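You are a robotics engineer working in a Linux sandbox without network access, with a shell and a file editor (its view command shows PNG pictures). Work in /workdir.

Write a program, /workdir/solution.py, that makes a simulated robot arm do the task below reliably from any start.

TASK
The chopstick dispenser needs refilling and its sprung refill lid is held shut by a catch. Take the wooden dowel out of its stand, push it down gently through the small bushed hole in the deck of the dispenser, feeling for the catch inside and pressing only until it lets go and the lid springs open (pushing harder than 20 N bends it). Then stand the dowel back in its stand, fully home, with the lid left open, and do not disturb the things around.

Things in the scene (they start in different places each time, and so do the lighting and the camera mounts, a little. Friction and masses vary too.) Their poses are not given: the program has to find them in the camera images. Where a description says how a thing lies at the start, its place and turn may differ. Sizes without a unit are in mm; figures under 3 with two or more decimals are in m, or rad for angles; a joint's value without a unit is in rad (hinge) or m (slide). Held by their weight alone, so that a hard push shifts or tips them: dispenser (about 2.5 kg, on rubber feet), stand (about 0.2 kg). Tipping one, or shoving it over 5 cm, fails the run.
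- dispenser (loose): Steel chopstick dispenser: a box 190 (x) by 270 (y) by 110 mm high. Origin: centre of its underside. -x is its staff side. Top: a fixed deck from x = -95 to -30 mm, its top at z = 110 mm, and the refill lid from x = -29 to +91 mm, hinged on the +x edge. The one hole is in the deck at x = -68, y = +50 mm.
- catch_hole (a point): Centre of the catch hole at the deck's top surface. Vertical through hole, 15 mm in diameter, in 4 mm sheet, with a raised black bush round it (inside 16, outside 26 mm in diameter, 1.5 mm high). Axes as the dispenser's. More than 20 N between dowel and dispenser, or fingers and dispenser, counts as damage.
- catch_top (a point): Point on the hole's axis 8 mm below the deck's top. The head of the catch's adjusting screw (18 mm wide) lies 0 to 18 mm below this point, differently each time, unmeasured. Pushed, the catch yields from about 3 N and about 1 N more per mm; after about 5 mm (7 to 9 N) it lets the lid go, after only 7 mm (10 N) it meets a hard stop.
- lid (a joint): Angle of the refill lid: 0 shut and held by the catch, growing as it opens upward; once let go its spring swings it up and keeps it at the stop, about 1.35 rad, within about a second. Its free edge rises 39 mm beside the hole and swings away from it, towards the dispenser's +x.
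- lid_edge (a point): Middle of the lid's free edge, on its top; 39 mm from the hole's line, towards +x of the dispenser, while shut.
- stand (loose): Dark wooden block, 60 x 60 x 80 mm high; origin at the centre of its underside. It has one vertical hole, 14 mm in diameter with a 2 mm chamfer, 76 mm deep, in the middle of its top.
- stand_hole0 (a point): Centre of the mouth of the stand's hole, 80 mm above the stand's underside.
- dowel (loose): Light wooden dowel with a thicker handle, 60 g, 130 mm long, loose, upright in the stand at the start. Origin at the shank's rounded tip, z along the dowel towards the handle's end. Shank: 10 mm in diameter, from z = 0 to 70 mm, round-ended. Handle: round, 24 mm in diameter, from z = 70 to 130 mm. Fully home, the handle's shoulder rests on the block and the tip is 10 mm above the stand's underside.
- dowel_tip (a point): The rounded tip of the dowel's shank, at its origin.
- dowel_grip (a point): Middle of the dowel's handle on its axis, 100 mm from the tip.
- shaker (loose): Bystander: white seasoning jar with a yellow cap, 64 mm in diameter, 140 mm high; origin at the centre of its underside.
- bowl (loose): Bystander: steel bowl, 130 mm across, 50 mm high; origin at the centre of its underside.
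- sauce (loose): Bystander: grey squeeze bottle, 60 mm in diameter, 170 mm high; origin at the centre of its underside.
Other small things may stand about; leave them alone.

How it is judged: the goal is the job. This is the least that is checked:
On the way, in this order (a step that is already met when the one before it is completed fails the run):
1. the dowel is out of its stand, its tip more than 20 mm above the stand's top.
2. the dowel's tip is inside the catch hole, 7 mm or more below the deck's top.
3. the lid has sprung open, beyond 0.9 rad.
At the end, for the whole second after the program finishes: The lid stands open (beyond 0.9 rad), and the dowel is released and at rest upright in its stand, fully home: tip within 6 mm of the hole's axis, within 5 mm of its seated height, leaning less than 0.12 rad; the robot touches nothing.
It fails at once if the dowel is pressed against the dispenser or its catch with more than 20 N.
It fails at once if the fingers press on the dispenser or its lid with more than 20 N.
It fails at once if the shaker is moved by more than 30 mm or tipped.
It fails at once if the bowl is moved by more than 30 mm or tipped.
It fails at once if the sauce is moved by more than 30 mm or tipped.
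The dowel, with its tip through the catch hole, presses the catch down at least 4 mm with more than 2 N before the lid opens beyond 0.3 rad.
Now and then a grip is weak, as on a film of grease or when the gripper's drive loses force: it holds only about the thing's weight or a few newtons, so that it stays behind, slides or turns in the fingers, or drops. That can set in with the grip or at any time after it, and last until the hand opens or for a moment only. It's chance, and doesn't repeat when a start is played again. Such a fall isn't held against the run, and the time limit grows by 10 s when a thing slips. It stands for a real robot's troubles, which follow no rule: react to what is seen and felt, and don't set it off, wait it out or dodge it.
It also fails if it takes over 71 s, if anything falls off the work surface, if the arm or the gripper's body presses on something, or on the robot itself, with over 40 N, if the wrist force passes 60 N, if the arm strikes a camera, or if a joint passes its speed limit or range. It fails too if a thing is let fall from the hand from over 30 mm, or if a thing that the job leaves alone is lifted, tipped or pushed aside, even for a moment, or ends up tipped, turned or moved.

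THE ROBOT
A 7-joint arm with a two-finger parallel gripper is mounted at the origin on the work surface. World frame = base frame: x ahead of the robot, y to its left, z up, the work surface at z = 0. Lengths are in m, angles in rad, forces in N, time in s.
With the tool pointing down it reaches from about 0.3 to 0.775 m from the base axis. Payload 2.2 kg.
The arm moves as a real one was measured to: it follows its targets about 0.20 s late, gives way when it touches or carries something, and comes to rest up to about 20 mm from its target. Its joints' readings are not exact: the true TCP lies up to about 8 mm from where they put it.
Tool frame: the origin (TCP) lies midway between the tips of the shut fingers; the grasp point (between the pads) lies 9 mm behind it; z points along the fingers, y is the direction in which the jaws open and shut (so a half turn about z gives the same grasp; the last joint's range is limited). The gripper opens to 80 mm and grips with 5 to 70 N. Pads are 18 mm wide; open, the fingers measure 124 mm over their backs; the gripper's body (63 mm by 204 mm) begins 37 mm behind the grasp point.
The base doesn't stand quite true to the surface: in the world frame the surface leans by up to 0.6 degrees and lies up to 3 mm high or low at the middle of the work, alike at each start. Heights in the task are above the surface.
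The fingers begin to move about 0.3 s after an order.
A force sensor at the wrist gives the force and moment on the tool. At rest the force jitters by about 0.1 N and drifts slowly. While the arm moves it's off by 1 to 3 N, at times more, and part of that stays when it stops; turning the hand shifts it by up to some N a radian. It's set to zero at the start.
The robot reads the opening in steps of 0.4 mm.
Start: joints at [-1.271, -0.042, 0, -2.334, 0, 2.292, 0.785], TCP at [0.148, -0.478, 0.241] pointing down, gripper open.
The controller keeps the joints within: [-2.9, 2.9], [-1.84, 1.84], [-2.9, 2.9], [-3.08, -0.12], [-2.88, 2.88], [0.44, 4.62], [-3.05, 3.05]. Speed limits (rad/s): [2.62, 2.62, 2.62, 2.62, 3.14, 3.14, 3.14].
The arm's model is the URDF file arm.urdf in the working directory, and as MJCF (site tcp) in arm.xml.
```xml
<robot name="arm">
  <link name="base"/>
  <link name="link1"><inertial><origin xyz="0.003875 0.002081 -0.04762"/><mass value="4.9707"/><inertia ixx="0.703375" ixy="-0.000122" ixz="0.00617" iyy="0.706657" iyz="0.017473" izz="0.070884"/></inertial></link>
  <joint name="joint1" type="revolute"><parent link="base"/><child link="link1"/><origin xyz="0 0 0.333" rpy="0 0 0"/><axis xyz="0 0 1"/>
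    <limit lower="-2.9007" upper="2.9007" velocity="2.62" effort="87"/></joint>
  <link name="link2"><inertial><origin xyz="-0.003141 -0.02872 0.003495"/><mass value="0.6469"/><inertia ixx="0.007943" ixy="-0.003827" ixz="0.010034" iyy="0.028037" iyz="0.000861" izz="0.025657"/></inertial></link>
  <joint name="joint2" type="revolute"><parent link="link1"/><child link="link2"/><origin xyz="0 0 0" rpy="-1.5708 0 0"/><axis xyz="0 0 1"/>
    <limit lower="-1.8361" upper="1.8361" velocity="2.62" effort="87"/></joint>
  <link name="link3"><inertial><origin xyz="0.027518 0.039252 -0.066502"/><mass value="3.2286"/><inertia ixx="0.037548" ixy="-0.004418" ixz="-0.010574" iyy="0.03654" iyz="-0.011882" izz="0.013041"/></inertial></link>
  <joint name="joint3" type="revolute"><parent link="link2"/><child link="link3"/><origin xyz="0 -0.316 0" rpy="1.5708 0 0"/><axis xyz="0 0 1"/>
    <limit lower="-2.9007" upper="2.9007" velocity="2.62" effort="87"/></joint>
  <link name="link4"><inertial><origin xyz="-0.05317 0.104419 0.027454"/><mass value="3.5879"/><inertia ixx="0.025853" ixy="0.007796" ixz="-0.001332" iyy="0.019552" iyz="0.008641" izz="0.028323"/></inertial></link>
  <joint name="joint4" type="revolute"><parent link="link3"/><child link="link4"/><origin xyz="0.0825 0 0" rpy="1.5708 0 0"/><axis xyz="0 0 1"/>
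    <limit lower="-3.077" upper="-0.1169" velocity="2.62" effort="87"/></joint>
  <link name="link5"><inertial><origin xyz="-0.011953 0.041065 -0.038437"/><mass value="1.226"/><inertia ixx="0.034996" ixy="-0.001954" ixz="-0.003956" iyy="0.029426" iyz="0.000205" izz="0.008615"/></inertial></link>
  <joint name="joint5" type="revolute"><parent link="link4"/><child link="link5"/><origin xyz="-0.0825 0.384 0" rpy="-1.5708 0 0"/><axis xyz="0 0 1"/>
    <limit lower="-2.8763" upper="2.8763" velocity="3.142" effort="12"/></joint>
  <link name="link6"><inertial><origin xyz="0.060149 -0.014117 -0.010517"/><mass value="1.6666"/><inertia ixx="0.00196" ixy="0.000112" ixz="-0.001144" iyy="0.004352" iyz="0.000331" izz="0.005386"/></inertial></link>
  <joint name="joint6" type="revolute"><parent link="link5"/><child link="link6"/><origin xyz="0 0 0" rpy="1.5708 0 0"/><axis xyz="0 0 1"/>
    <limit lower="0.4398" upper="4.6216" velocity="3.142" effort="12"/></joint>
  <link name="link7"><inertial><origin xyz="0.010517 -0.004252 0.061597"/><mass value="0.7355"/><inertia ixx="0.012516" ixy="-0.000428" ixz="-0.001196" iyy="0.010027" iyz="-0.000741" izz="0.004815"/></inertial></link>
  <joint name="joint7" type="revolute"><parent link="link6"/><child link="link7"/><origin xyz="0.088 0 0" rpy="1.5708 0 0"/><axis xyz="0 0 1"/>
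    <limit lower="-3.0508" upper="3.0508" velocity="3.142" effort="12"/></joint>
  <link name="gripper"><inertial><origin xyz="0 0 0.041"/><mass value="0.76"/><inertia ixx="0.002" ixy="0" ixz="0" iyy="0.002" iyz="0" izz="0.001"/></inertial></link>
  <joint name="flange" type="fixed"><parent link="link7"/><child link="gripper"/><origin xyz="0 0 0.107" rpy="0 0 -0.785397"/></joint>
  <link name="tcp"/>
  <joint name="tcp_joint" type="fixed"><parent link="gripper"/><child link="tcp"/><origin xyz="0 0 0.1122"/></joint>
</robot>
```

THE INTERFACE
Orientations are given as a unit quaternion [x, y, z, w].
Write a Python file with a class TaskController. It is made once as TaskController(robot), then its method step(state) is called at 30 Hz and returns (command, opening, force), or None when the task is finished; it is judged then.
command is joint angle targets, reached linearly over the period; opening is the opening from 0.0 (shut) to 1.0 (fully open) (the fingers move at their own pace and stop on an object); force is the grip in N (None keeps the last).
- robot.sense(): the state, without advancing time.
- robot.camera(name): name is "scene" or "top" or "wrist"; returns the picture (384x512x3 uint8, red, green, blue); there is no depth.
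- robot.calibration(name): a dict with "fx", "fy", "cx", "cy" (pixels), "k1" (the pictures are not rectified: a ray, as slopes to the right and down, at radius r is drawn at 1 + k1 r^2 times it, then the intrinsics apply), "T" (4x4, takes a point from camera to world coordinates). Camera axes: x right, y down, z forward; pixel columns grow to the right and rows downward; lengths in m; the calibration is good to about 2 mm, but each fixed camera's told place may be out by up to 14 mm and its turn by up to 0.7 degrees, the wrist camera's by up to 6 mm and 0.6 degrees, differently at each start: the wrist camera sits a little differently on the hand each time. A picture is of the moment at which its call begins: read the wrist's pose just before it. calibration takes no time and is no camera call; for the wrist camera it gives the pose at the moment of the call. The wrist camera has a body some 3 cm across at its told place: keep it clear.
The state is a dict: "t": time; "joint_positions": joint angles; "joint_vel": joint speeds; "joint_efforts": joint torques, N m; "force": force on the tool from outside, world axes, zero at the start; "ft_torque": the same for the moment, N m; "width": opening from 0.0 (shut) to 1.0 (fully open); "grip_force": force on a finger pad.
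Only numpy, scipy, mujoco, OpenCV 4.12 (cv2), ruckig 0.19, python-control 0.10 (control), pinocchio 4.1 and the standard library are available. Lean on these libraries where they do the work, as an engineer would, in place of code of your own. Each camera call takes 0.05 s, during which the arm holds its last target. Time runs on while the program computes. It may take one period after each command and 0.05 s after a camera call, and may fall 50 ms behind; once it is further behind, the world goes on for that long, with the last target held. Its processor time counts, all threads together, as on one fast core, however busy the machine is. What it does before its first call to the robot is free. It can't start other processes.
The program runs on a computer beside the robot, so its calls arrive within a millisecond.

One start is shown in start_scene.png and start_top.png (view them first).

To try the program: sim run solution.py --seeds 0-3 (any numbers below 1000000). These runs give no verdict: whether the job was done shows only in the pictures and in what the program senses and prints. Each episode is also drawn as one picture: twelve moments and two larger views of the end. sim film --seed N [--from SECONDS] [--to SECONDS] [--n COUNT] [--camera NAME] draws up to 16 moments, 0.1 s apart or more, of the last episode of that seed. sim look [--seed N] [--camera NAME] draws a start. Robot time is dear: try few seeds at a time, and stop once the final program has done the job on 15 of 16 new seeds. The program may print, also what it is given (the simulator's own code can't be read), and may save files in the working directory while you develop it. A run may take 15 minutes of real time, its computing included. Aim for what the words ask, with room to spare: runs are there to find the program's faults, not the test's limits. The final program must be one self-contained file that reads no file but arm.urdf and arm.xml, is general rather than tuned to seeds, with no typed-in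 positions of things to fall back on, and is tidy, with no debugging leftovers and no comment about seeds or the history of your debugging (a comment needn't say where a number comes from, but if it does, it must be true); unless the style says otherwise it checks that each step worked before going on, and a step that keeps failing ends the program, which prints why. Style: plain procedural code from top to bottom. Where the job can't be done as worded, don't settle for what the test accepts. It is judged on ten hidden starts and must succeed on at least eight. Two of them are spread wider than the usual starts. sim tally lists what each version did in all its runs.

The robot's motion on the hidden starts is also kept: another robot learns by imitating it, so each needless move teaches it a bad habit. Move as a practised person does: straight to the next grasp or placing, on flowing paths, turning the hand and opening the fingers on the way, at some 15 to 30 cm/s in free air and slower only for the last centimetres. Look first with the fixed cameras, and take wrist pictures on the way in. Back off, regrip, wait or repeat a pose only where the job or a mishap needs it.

View /workdir/start_scene.png

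View /workdir/start_top.png

```bash
cd /workdir; ls -la; cat arm.xml; sim --help; sim run --help; sim look --help; sim film --help; nproc
```

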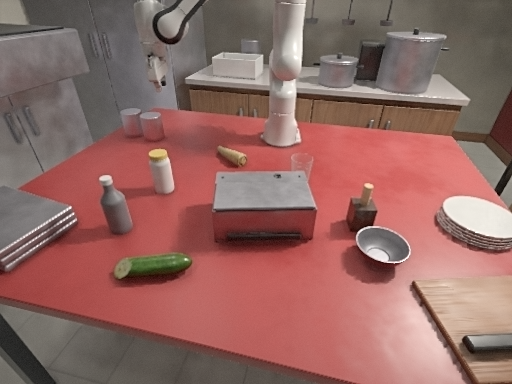

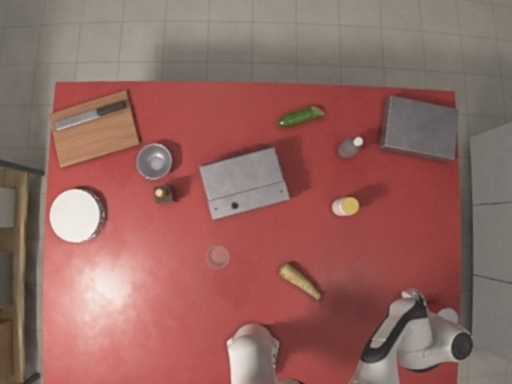

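```text
total 516
drwxr-xr-x  3 agent agent   4096 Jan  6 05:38 .
drwxr-xr-x 23 root  root    4096 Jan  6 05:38 ..
-rw-r--r--  1 agent agent   3568 Jan  1  1970 arm.urdf
-rw-r--r--  1 agent agent   2539 Jan  1  1970 arm.xml
drwxr-xr-x  2 agent agent   4096 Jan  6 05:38 pics
-rw-r--r--  1 agent agent 266238 Jan  1  1970 start_scene.png
-rw-r--r--  1 agent agent 238089 Jan  1  1970 start_top.png
<mujoco model="arm">
  <compiler angle="radian" eulerseq="XYZ"/>
  <worldbody>
    <body name="link1" pos="0 0 0.333" euler="0 0 0">
      <joint name="joint1" axis="0 0 1" range="-2.9007 2.9007" armature="0.159"/>
      <inertial pos="0.003875 0.002081 -0.04762" mass="4.9707" fullinertia="0.703375 0.706657 0.070884 -0.000122 0.00617 0.017473"/>
      <body name="link2" pos="0 0 0" euler="-1.5708 0 0">
        <joint name="joint2" axis="0 0 1" range="-1.8361 1.8361" armature="0.119"/>
        <inertial pos="-0.003141 -0.02872 0.003495" mass="0.6469" fullinertia="0.007943 0.028037 0.025657 -0.003827 0.010034 0.000861"/>
        <body name="link3" pos="0 -0.316 0" euler="1.5708 0 0">
          <joint name="joint3" axis="0 0 1" range="-2.9007 2.9007" armature="0.101"/>
          <inertial pos="0.027518 0.039252 -0.066502" mass="3.2286" fullinertia="0.037548 0.03654 0.013041 -0.004418 -0.010574 -0.011882"/>
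          <body name="link4" pos="0.0825 0 0" euler="1.5708 0 0">
            <joint name="joint4" axis="0 0 1" range="-3.077 -0.1169" armature="0.0946"/>
            <inertial pos="-0.05317 0.104419 0.027454" mass="3.5879" fullinertia="0.025853 0.019552 0.028323 0.007796 -0.001332 0.008641"/>
            <body name="link5" pos="-0.0825 0.384 0" euler="-1.5708 0 0">
              <joint name="joint5" axis="0 0 1" range="-2.8763 2.8763" armature="0.0529"/>
              <inertial pos="-0.011953 0.041065 -0.038437" mass="1.226" fullinertia="0.034996 0.029426 0.008615 -0.001954 -0.003956 0.000205"/>
              <body name="link6" pos="0 0 0" euler="1.5708 0 0">
                <joint name="joint6" axis="0 0 1" range="0.4398 4.6216" armature="0.0323"/>
                <inertial pos="0.060149 -0.014117 -0.010517" mass="1.6666" fullinertia="0.00196 0.004352 0.005386 0.000112 -0.001144 0.000331"/>
                <body name="link7" pos="0.088 0 0" euler="1.5708 0 0">
                  <joint name="joint7" axis="0 0 1" range="-3.0508 3.0508" armature="0.027"/>
                  <inertial pos="0.010517 -0.004252 0.061597" mass="0.7355" fullinertia="0.012516 0.010027 0.004815 -0.000428 -0.001196 -0.000741"/>
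                  <body name="gripper" pos="0 0 0.107" euler="0 0 -0.785397">
                    <inertial pos="0 0 0.041" mass="0.76" diaginertia="0.002 0.002 0.001"/>
                    <site name="tcp" pos="0 0 0.1122"/>
                  </body>
                </body>
              </body>
            </body>
          </body>
        </body>
      </body>
    </body>
  </worldbody>
</mujoco>usage: sim [-h] {run,look,film,tally} ...

positional arguments:
  {run,look,film,tally}

options:
  -h, --help            show this help message and exit
usage: sim run [-h] [--seeds SEEDS] [--film] program

positional arguments:
  program

options:
  -h, --help     show this help message and exit
  --seeds SEEDS
  --film
usage: sim look [-h] [--seed SEED] [--camera CAMERA]

options:
  -h, --help       show this help message and exit
  --seed SEED
  --camera CAMERA
usage: sim film [-h] [--seed SEED] [--from START] [--to STOP] [--n N]
                [--camera CAMERA]

options:
  -h, --help       show this help message and exit
  --seed SEED
  --from START
  --to STOP
  --n N
  --camera CAMERA
4
```

```bash
cd /workdir; for s in 0 1 2; do sim look --seed $s; done; sim look --seed 0 --camera wrist; ls pics; sim tally; python3 -c "import matplotlib" ; python3 -c "import cv2, mujoco; print(cv2.__version__, mujoco.__version__)"
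```

```text
picture: /workdir/pics/look_1.png
picture: /workdir/pics/look_2.png
picture: /workdir/pics/look_3.png
picture: /workdir/pics/look_4.png
look_1.png
look_2.png
look_3.png
look_4.png
no runs yet
4.12.0 3.10.0
```

View /workdir/pics/look_1.png

View /workdir/pics/look_2.png

View /workdir/pics/look_4.png

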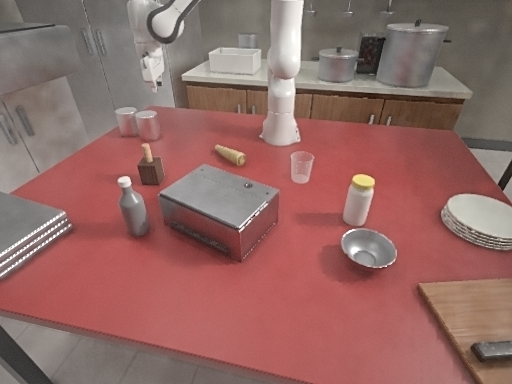

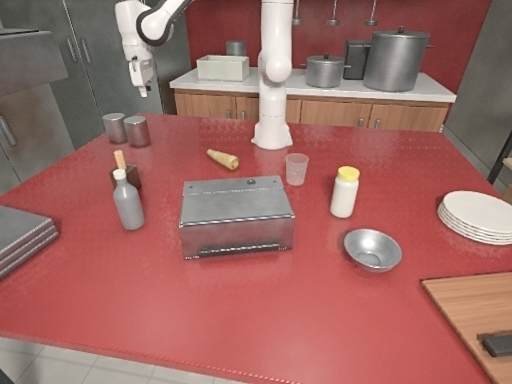

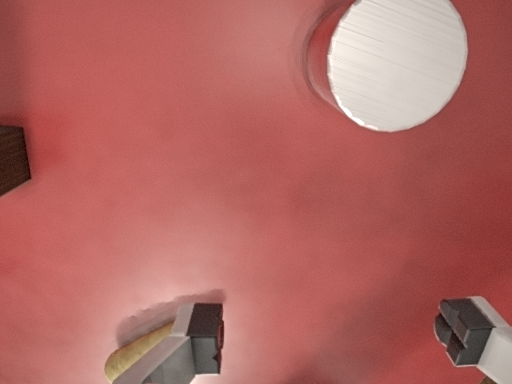

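```bash
cd /workdir; mkdir -p dev data; cat > dev/grab.py <<'E'
import numpy as np, pickle, os, time, glob
class TaskController:
    def __init__(s, robot):
        s.r=robot
    def step(s, st):
        d={'st':st}
        for n in ('scene','top','wrist'):
            d[n+'_cal']=s.r.calibration(n); d[n]=s.r.camera(n)
        np.set_printoptions(precision=4,suppress=True)
        print(st)
        for n in ('scene','top','wrist'): print(n,d[n+'_cal'])
        print(os.getcwd(), [k for k in os.environ])
        pickle.dump(d,open('/workdir/data/start_%d.pkl'%time.time_ns(),'wb'))
        return None
E
time sim run dev/grab.py --seeds 0-1; ls data
```

```text
seed 0: ran (1.45 s)
  peaks (forces smoothed over 0.04 s; joint_speed as a share of its limit): {'wrist_N': 0.05, 'joint_speed': 0.0}
  printed:
    {'t': 0.0, 'joint_positions': array([-1.2711, -0.0386,  0.0001, -2.3381, -0.    ,  2.2921,  0.7854]), 'joint_vel': array([-0.0026, -0.0009, -0.0021,  0.0006,  0.0017,  0.004 ,  0.0003]), 'joint_efforts': array([  0.0884, -27.6779,   0.0967,  21.5474,   0.461 ,   2.5265,
             0.0455]), 'force': array([0., 0., 0.]), 'ft_torque': array([-0.0027, -0.0018, -0.0041]), 'grip_force': 0.0, 'width': 0.9977142857142857}
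    scene {'fx': 291.1804158023279, 'fy': 291.1804158023279, 'cx': 258.6916674652873, 'cy': 192.9324591911491, 'k1': 0.016997994355978808, 'T': array([[-0.2146,  0.5564, -0.8027,  1.2133],
           [ 0.9767,  0.1303, -0.1708,  0.1709],
           [ 0.0096, -0.8206, -0.5714,  0.5716],
           [ 0.    ,  0.    ,  0.    ,  1.    ]])}
    top {'fx': 369.882555594141, 'fy': 369.882555594141, 'cx': 251.00188798749036, 'cy': 190.67303059490854, 'k1': -0.1209156224037538, 'T': array([[-0.013 , -0.996 ,  0.0886,  0.4482],
           [-0.9999,  0.0125, -0.0062,  0.0224],
           [ 0.0051, -0.0886, -0.9961,  1.3656],
           [ 0.    ,  0.    ,  0.    ,  1.    ]])}
    wrist {'fx': 319.841090497537, 'fy': 319.841090497537, 'cx': 260.03830419836163, 'cy': 191.0831931531364, 'k1': -0.07527832637146749, 'T': array([[-0.9553, -0.2729, -0.1141,  0.1942],
           [-0.2958,  0.8814,  0.3684, -0.549 ],
           [ 0.    ,  0.3856, -0.9227,  0.3282],
           [ 0.    ,  0.    ,  0.    ,  1.    ]])}
    /workdir ['NODE_EXTRA_CA_CERTS', 'MALLOC_ARENA_MAX', 'CONTAINER_NAME', 'PWD', 'MUJOCO_GL', '_', 'TZ', 'OPENBLAS_NUM_THREADS', 'HOME', 'GIT_SSL_CAINFO', 'LANG', 'CLOUDSDK_CORE_CUSTOM_CA_CERTS_FILE', 'SSL_CERT_DIR', 'NIX_SSL_CERT_FILE', 'OPENCV_FOR_THREADS_NUM', 'PYTHONPATH', 'TERM', 'CURL_CA_BUNDLE', 'SHLVL', 'PYTHONDONTWRITEBYTECODE', 'SSL_CERT_FILE', 'PIP_CERT', 'REQUESTS_CA_BUNDLE', 'OMP_NUM_THREADS', 'AWS_CA_BUNDLE', 'PATH', 'HTTPLIB2_CA_CERTS', 'RUST_BACKTRACE', 'GRPC_DEFAULT_SSL_ROOTS_FILE_PATH', 'OLDPWD']
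seed 1: ran (1.45 s)
  peaks (forces smoothed over 0.04 s; joint_speed as a share of its limit): {'wrist_N': 0.05, 'joint_speed': 0.0}
  printed:
    {'t': 0.0, 'joint_positions': array([-1.2711, -0.0386,  0.0001, -2.3381,  0.    ,  2.2921,  0.7854]), 'joint_vel': array([-0.0023,  0.0001,  0.0029,  0.0028,  0.002 ,  0.002 ,  0.001 ]), 'joint_efforts': array([  0.0926, -27.6465,   0.1118,  21.5847,   0.489 ,   2.5385,
             0.045 ]), 'force': array([0., 0., 0.]), 'ft_torque': array([ 0.0041, -0.0093,  0.0028]), 'grip_force': 0.0, 'width': 0.9977142857142857}
    scene {'fx': 291.1804158023279, 'fy': 291.1804158023279, 'cx': 258.6916674652873, 'cy': 192.9324591911491, 'k1': 0.016997994355978808, 'T': array([[-0.1749,  0.541 , -0.8226,  1.2194],
           [ 0.9846,  0.1026, -0.1418,  0.1516],
           [ 0.0077, -0.8347, -0.5506,  0.5257],
           [ 0.    ,  0.    ,  0.    ,  1.    ]])}
    top {'fx': 369.882555594141, 'fy': 369.882555594141, 'cx': 251.00188798749036, 'cy': 190.67303059490854, 'k1': -0.1209156224037538, 'T': array([[-0.0198, -0.995 ,  0.0978,  0.4209],
           [-0.9998,  0.0202,  0.0024,  0.036 ],
           [-0.0044, -0.0977, -0.9952,  1.3804],
           [ 0.    ,  0.    ,  0.    ,  1.    ]])}
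    wrist {'fx': 319.841090497537, 'fy': 319.841090497537, 'cx': 260.03830419836163, 'cy': 191.0831931531364, 'k1': -0.07527832637146749, 'T': array([[-0.9553, -0.2729, -0.1141,  0.1942],
           [-0.2958,  0.8814,  0.3684, -0.549 ],
           [ 0.    ,  0.3856, -0.9227,  0.3282],
           [ 0.    ,  0.    ,  0.    ,  1.    ]])}
    /workdir ['NODE_EXTRA_CA_CERTS', 'MALLOC_ARENA_MAX', 'CONTAINER_NAME', 'PWD', 'MUJOCO_GL', '_', 'TZ', 'OPENBLAS_NUM_THREADS', 'HOME', 'GIT_SSL_CAINFO', 'LANG', 'CLOUDSDK_CORE_CUSTOM_CA_CERTS_FILE', 'SSL_CERT_DIR', 'NIX_SSL_CERT_FILE', 'OPENCV_FOR_THREADS_NUM', 'PYTHONPATH', 'TERM', 'CURL_CA_BUNDLE', 'SHLVL', 'PYTHONDONTWRITEBYTECODE', 'SSL_CERT_FILE', 'PIP_CERT', 'REQUESTS_CA_BUNDLE', 'OMP_NUM_THREADS', 'AWS_CA_BUNDLE', 'PATH', 'HTTPLIB2_CA_CERTS', 'RUST_BACKTRACE', 'GRPC_DEFAULT_SSL_ROOTS_FILE_PATH', 'OLDPWD']
2 run
start_1799213946889377609.pkl
start_1799213946968536197.pkl

real	0m1.934s
user	0m0.025s
sys	0m0.000s
```

```bash
cd /workdir; sed -i '/print(/d' dev/grab.py; sim run dev/grab.py --seeds 2-39 | tail -3; i=0; for f in $(ls data/start_*.pkl | sort); do mv $f data/s$(printf %03d $i).pkl; i=$((i+1)); done; ls data | wc -l
cat > dev/m.py <<'E'
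import pickle,cv2,numpy as np,sys
for k in range(2):
  ims=[]
  for i in range(k*20,k*20+20):
    d=pickle.load(open(f'data/s{i:03d}.pkl','rb'))
    im=d['top'][60:350,40:470].copy(); cv2.putText(im,str(i),(5,20),0,.7,(0,255,0),2); ims.append(im)
  cv2.imwrite(f'pics/m{k}.png',np.vstack([np.hstack(ims[j*4:j*4+4]) for j in range(5)])[...,::-1])
E
python3 dev/m.py
```

View /workdir/pics/m0.png

View /workdir/pics/m1.png

```text
seed 39: ran (1.45 s)
  peaks (forces smoothed over 0.04 s; joint_speed as a share of its limit): {'wrist_N': 0.05, 'joint_speed': 0.0}
38 run
40
```

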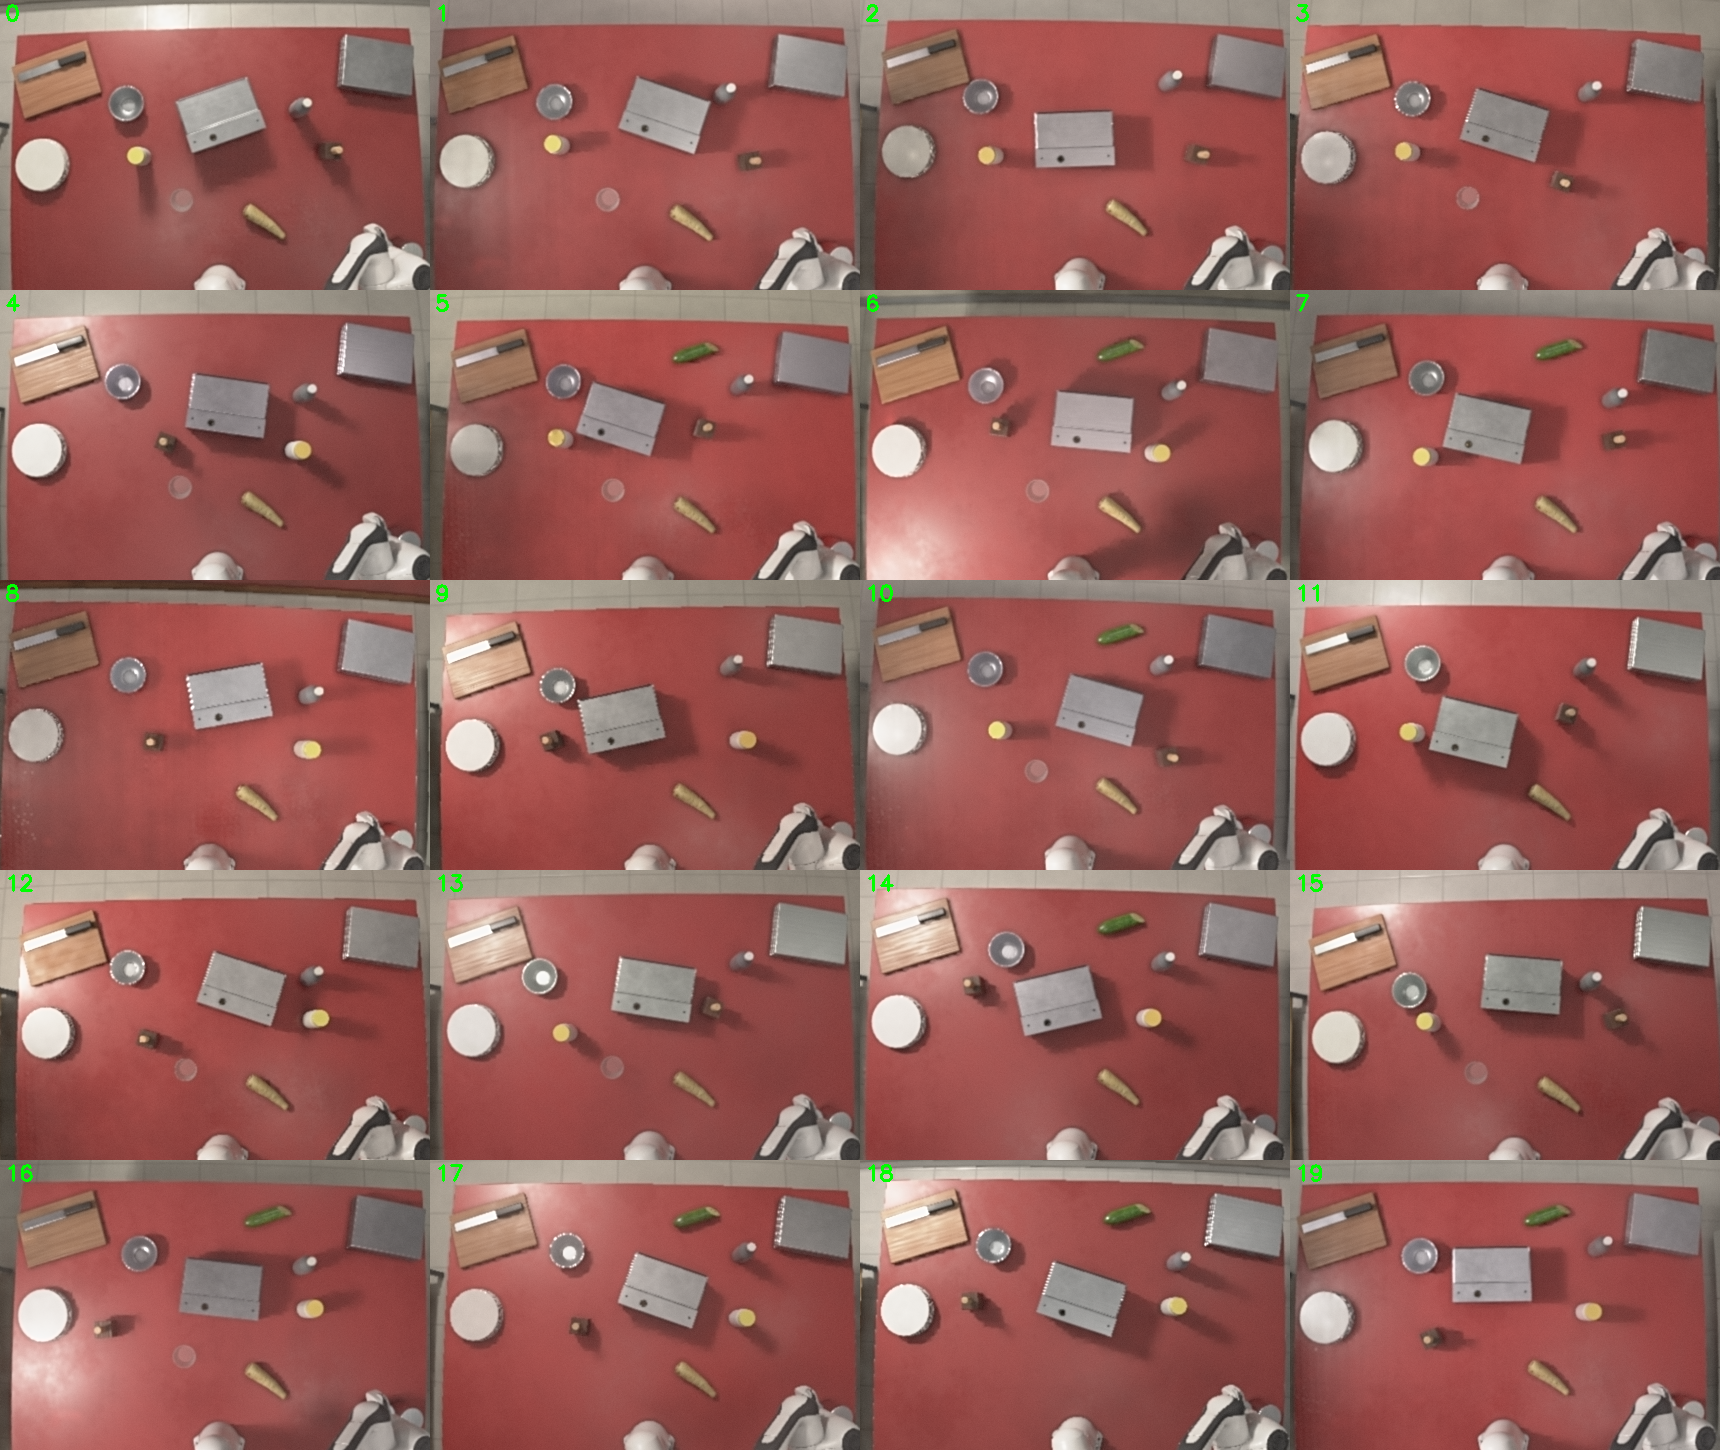

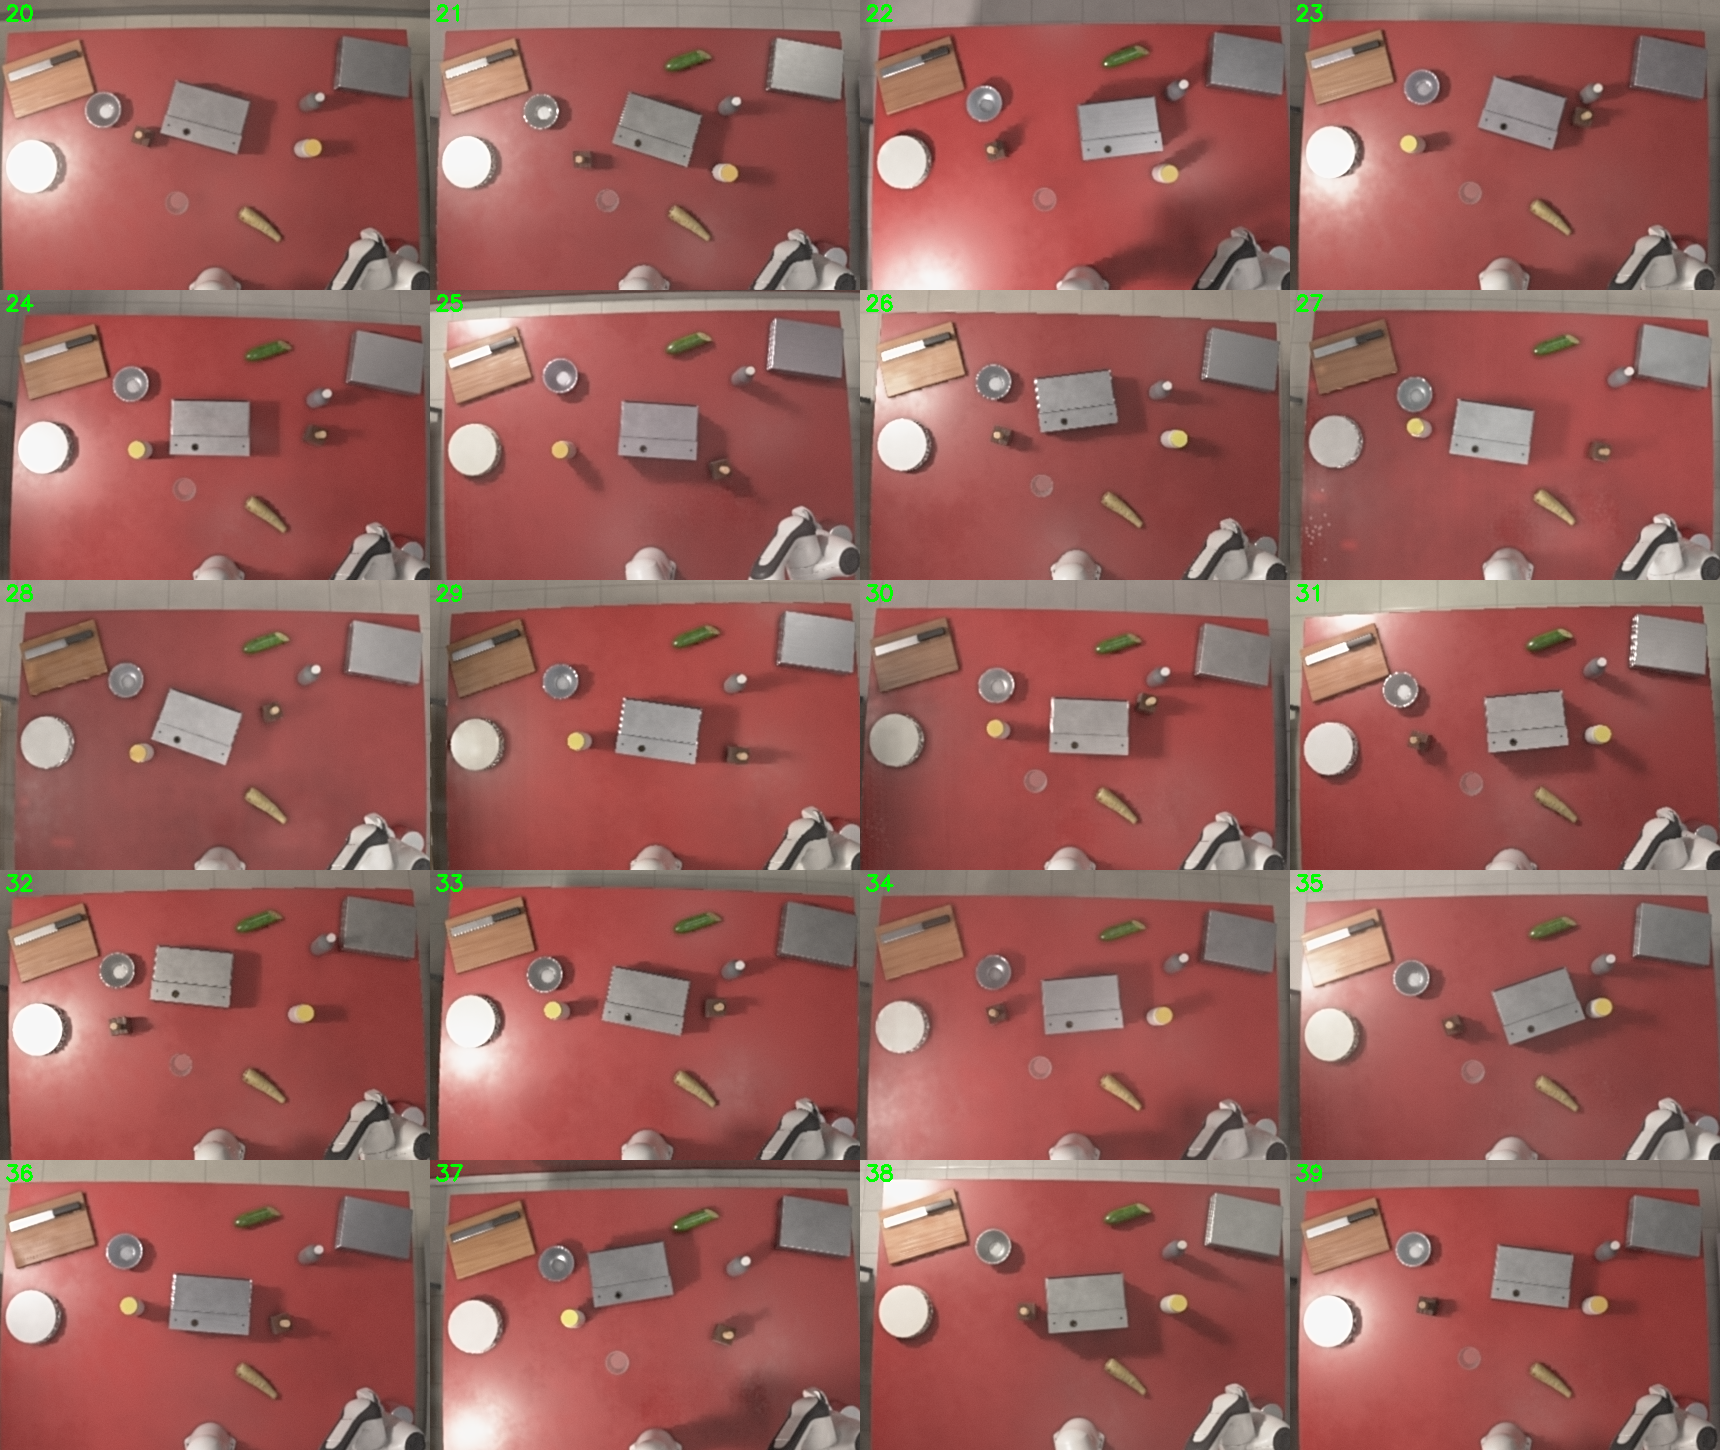

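```bash
cd /workdir; cat > dev/m.py <<'E'
import pickle,cv2,numpy as np,sys
ims=[]
for i in (0,10,23,30,20,38):
    d=pickle.load(open(f'data/s{i:03d}.pkl','rb'))
    im=cv2.resize(d['top'][120:260,150:410],None,fx=3,fy=3,interpolation=cv2.INTER_CUBIC); ims.append(im)
cv2.imwrite(f'pics/m0.png',np.vstack([np.hstack(ims[j*2:j*2+2]) for j in range(3)])[...,::-1])
ims=[]
for i in range(12):
    d=pickle.load(open(f'data/s{i:03d}.pkl','rb'))
    ims.append(d['wrist'])
cv2.imwrite(f'pics/m1.png',np.vstack([np.hstack(ims[j*3:j*3+3]) for j in range(4)])[...,::-1])
import mujoco
m=mujoco.MjModel.from_xml_path('arm.xml');D=mujoco.MjData(m)
np.set_printoptions(precision=5,suppress=True)
for i in range(3):
    d=pickle.load(open(f'data/s{i:03d}.pkl','rb'))
    D.qpos[:]=d['st']['joint_positions'];mujoco.mj_kinematics(m,D)
    T=np.eye(4);T[:3,:3]=D.site_xmat[0].reshape(3,3);T[:3,3]=D.site_xpos[0]
    print(T,np.linalg.inv(T)@d['wrist_cal']['T'])
E
python3 dev/m.py
```

View /workdir/pics/m0.png

View /workdir/pics/m1.png

```text
[[ 0.29532 -0.9554  -0.00218  0.14709]
 [-0.95537 -0.29533  0.00706 -0.47582]
 [-0.00739 -0.      -0.99997  0.23795]
 [ 0.       0.       0.       1.     ]] [[ 0.00049 -0.92548 -0.3788   0.08313]
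 [ 1.       0.00045  0.0002  -0.02342]
 [-0.00001 -0.3788   0.92548 -0.09089]
 [ 0.       0.       0.       1.     ]]
[[ 0.29531 -0.9554  -0.00218  0.14709]
 [-0.95537 -0.29532  0.00707 -0.47582]
 [-0.0074  -0.      -0.99997  0.23795]
 [ 0.       0.       0.       1.     ]] [[ 0.0005  -0.92548 -0.3788   0.08313]
 [ 1.       0.00046  0.0002  -0.02341]
 [-0.00001 -0.3788   0.92548 -0.09089]
 [ 0.       0.       0.       1.     ]]
[[ 0.29531 -0.9554  -0.00217  0.14709]
 [-0.95537 -0.29532  0.00706 -0.47582]
 [-0.00739 -0.00001 -0.99997  0.23795]
 [ 0.       0.       0.       1.     ]] [[ 0.0005  -0.92548 -0.3788   0.08313]
 [ 1.       0.00046  0.00021 -0.02342]
 [-0.00002 -0.3788   0.92548 -0.09089]
 [ 0.       0.       0.       1.     ]]
```

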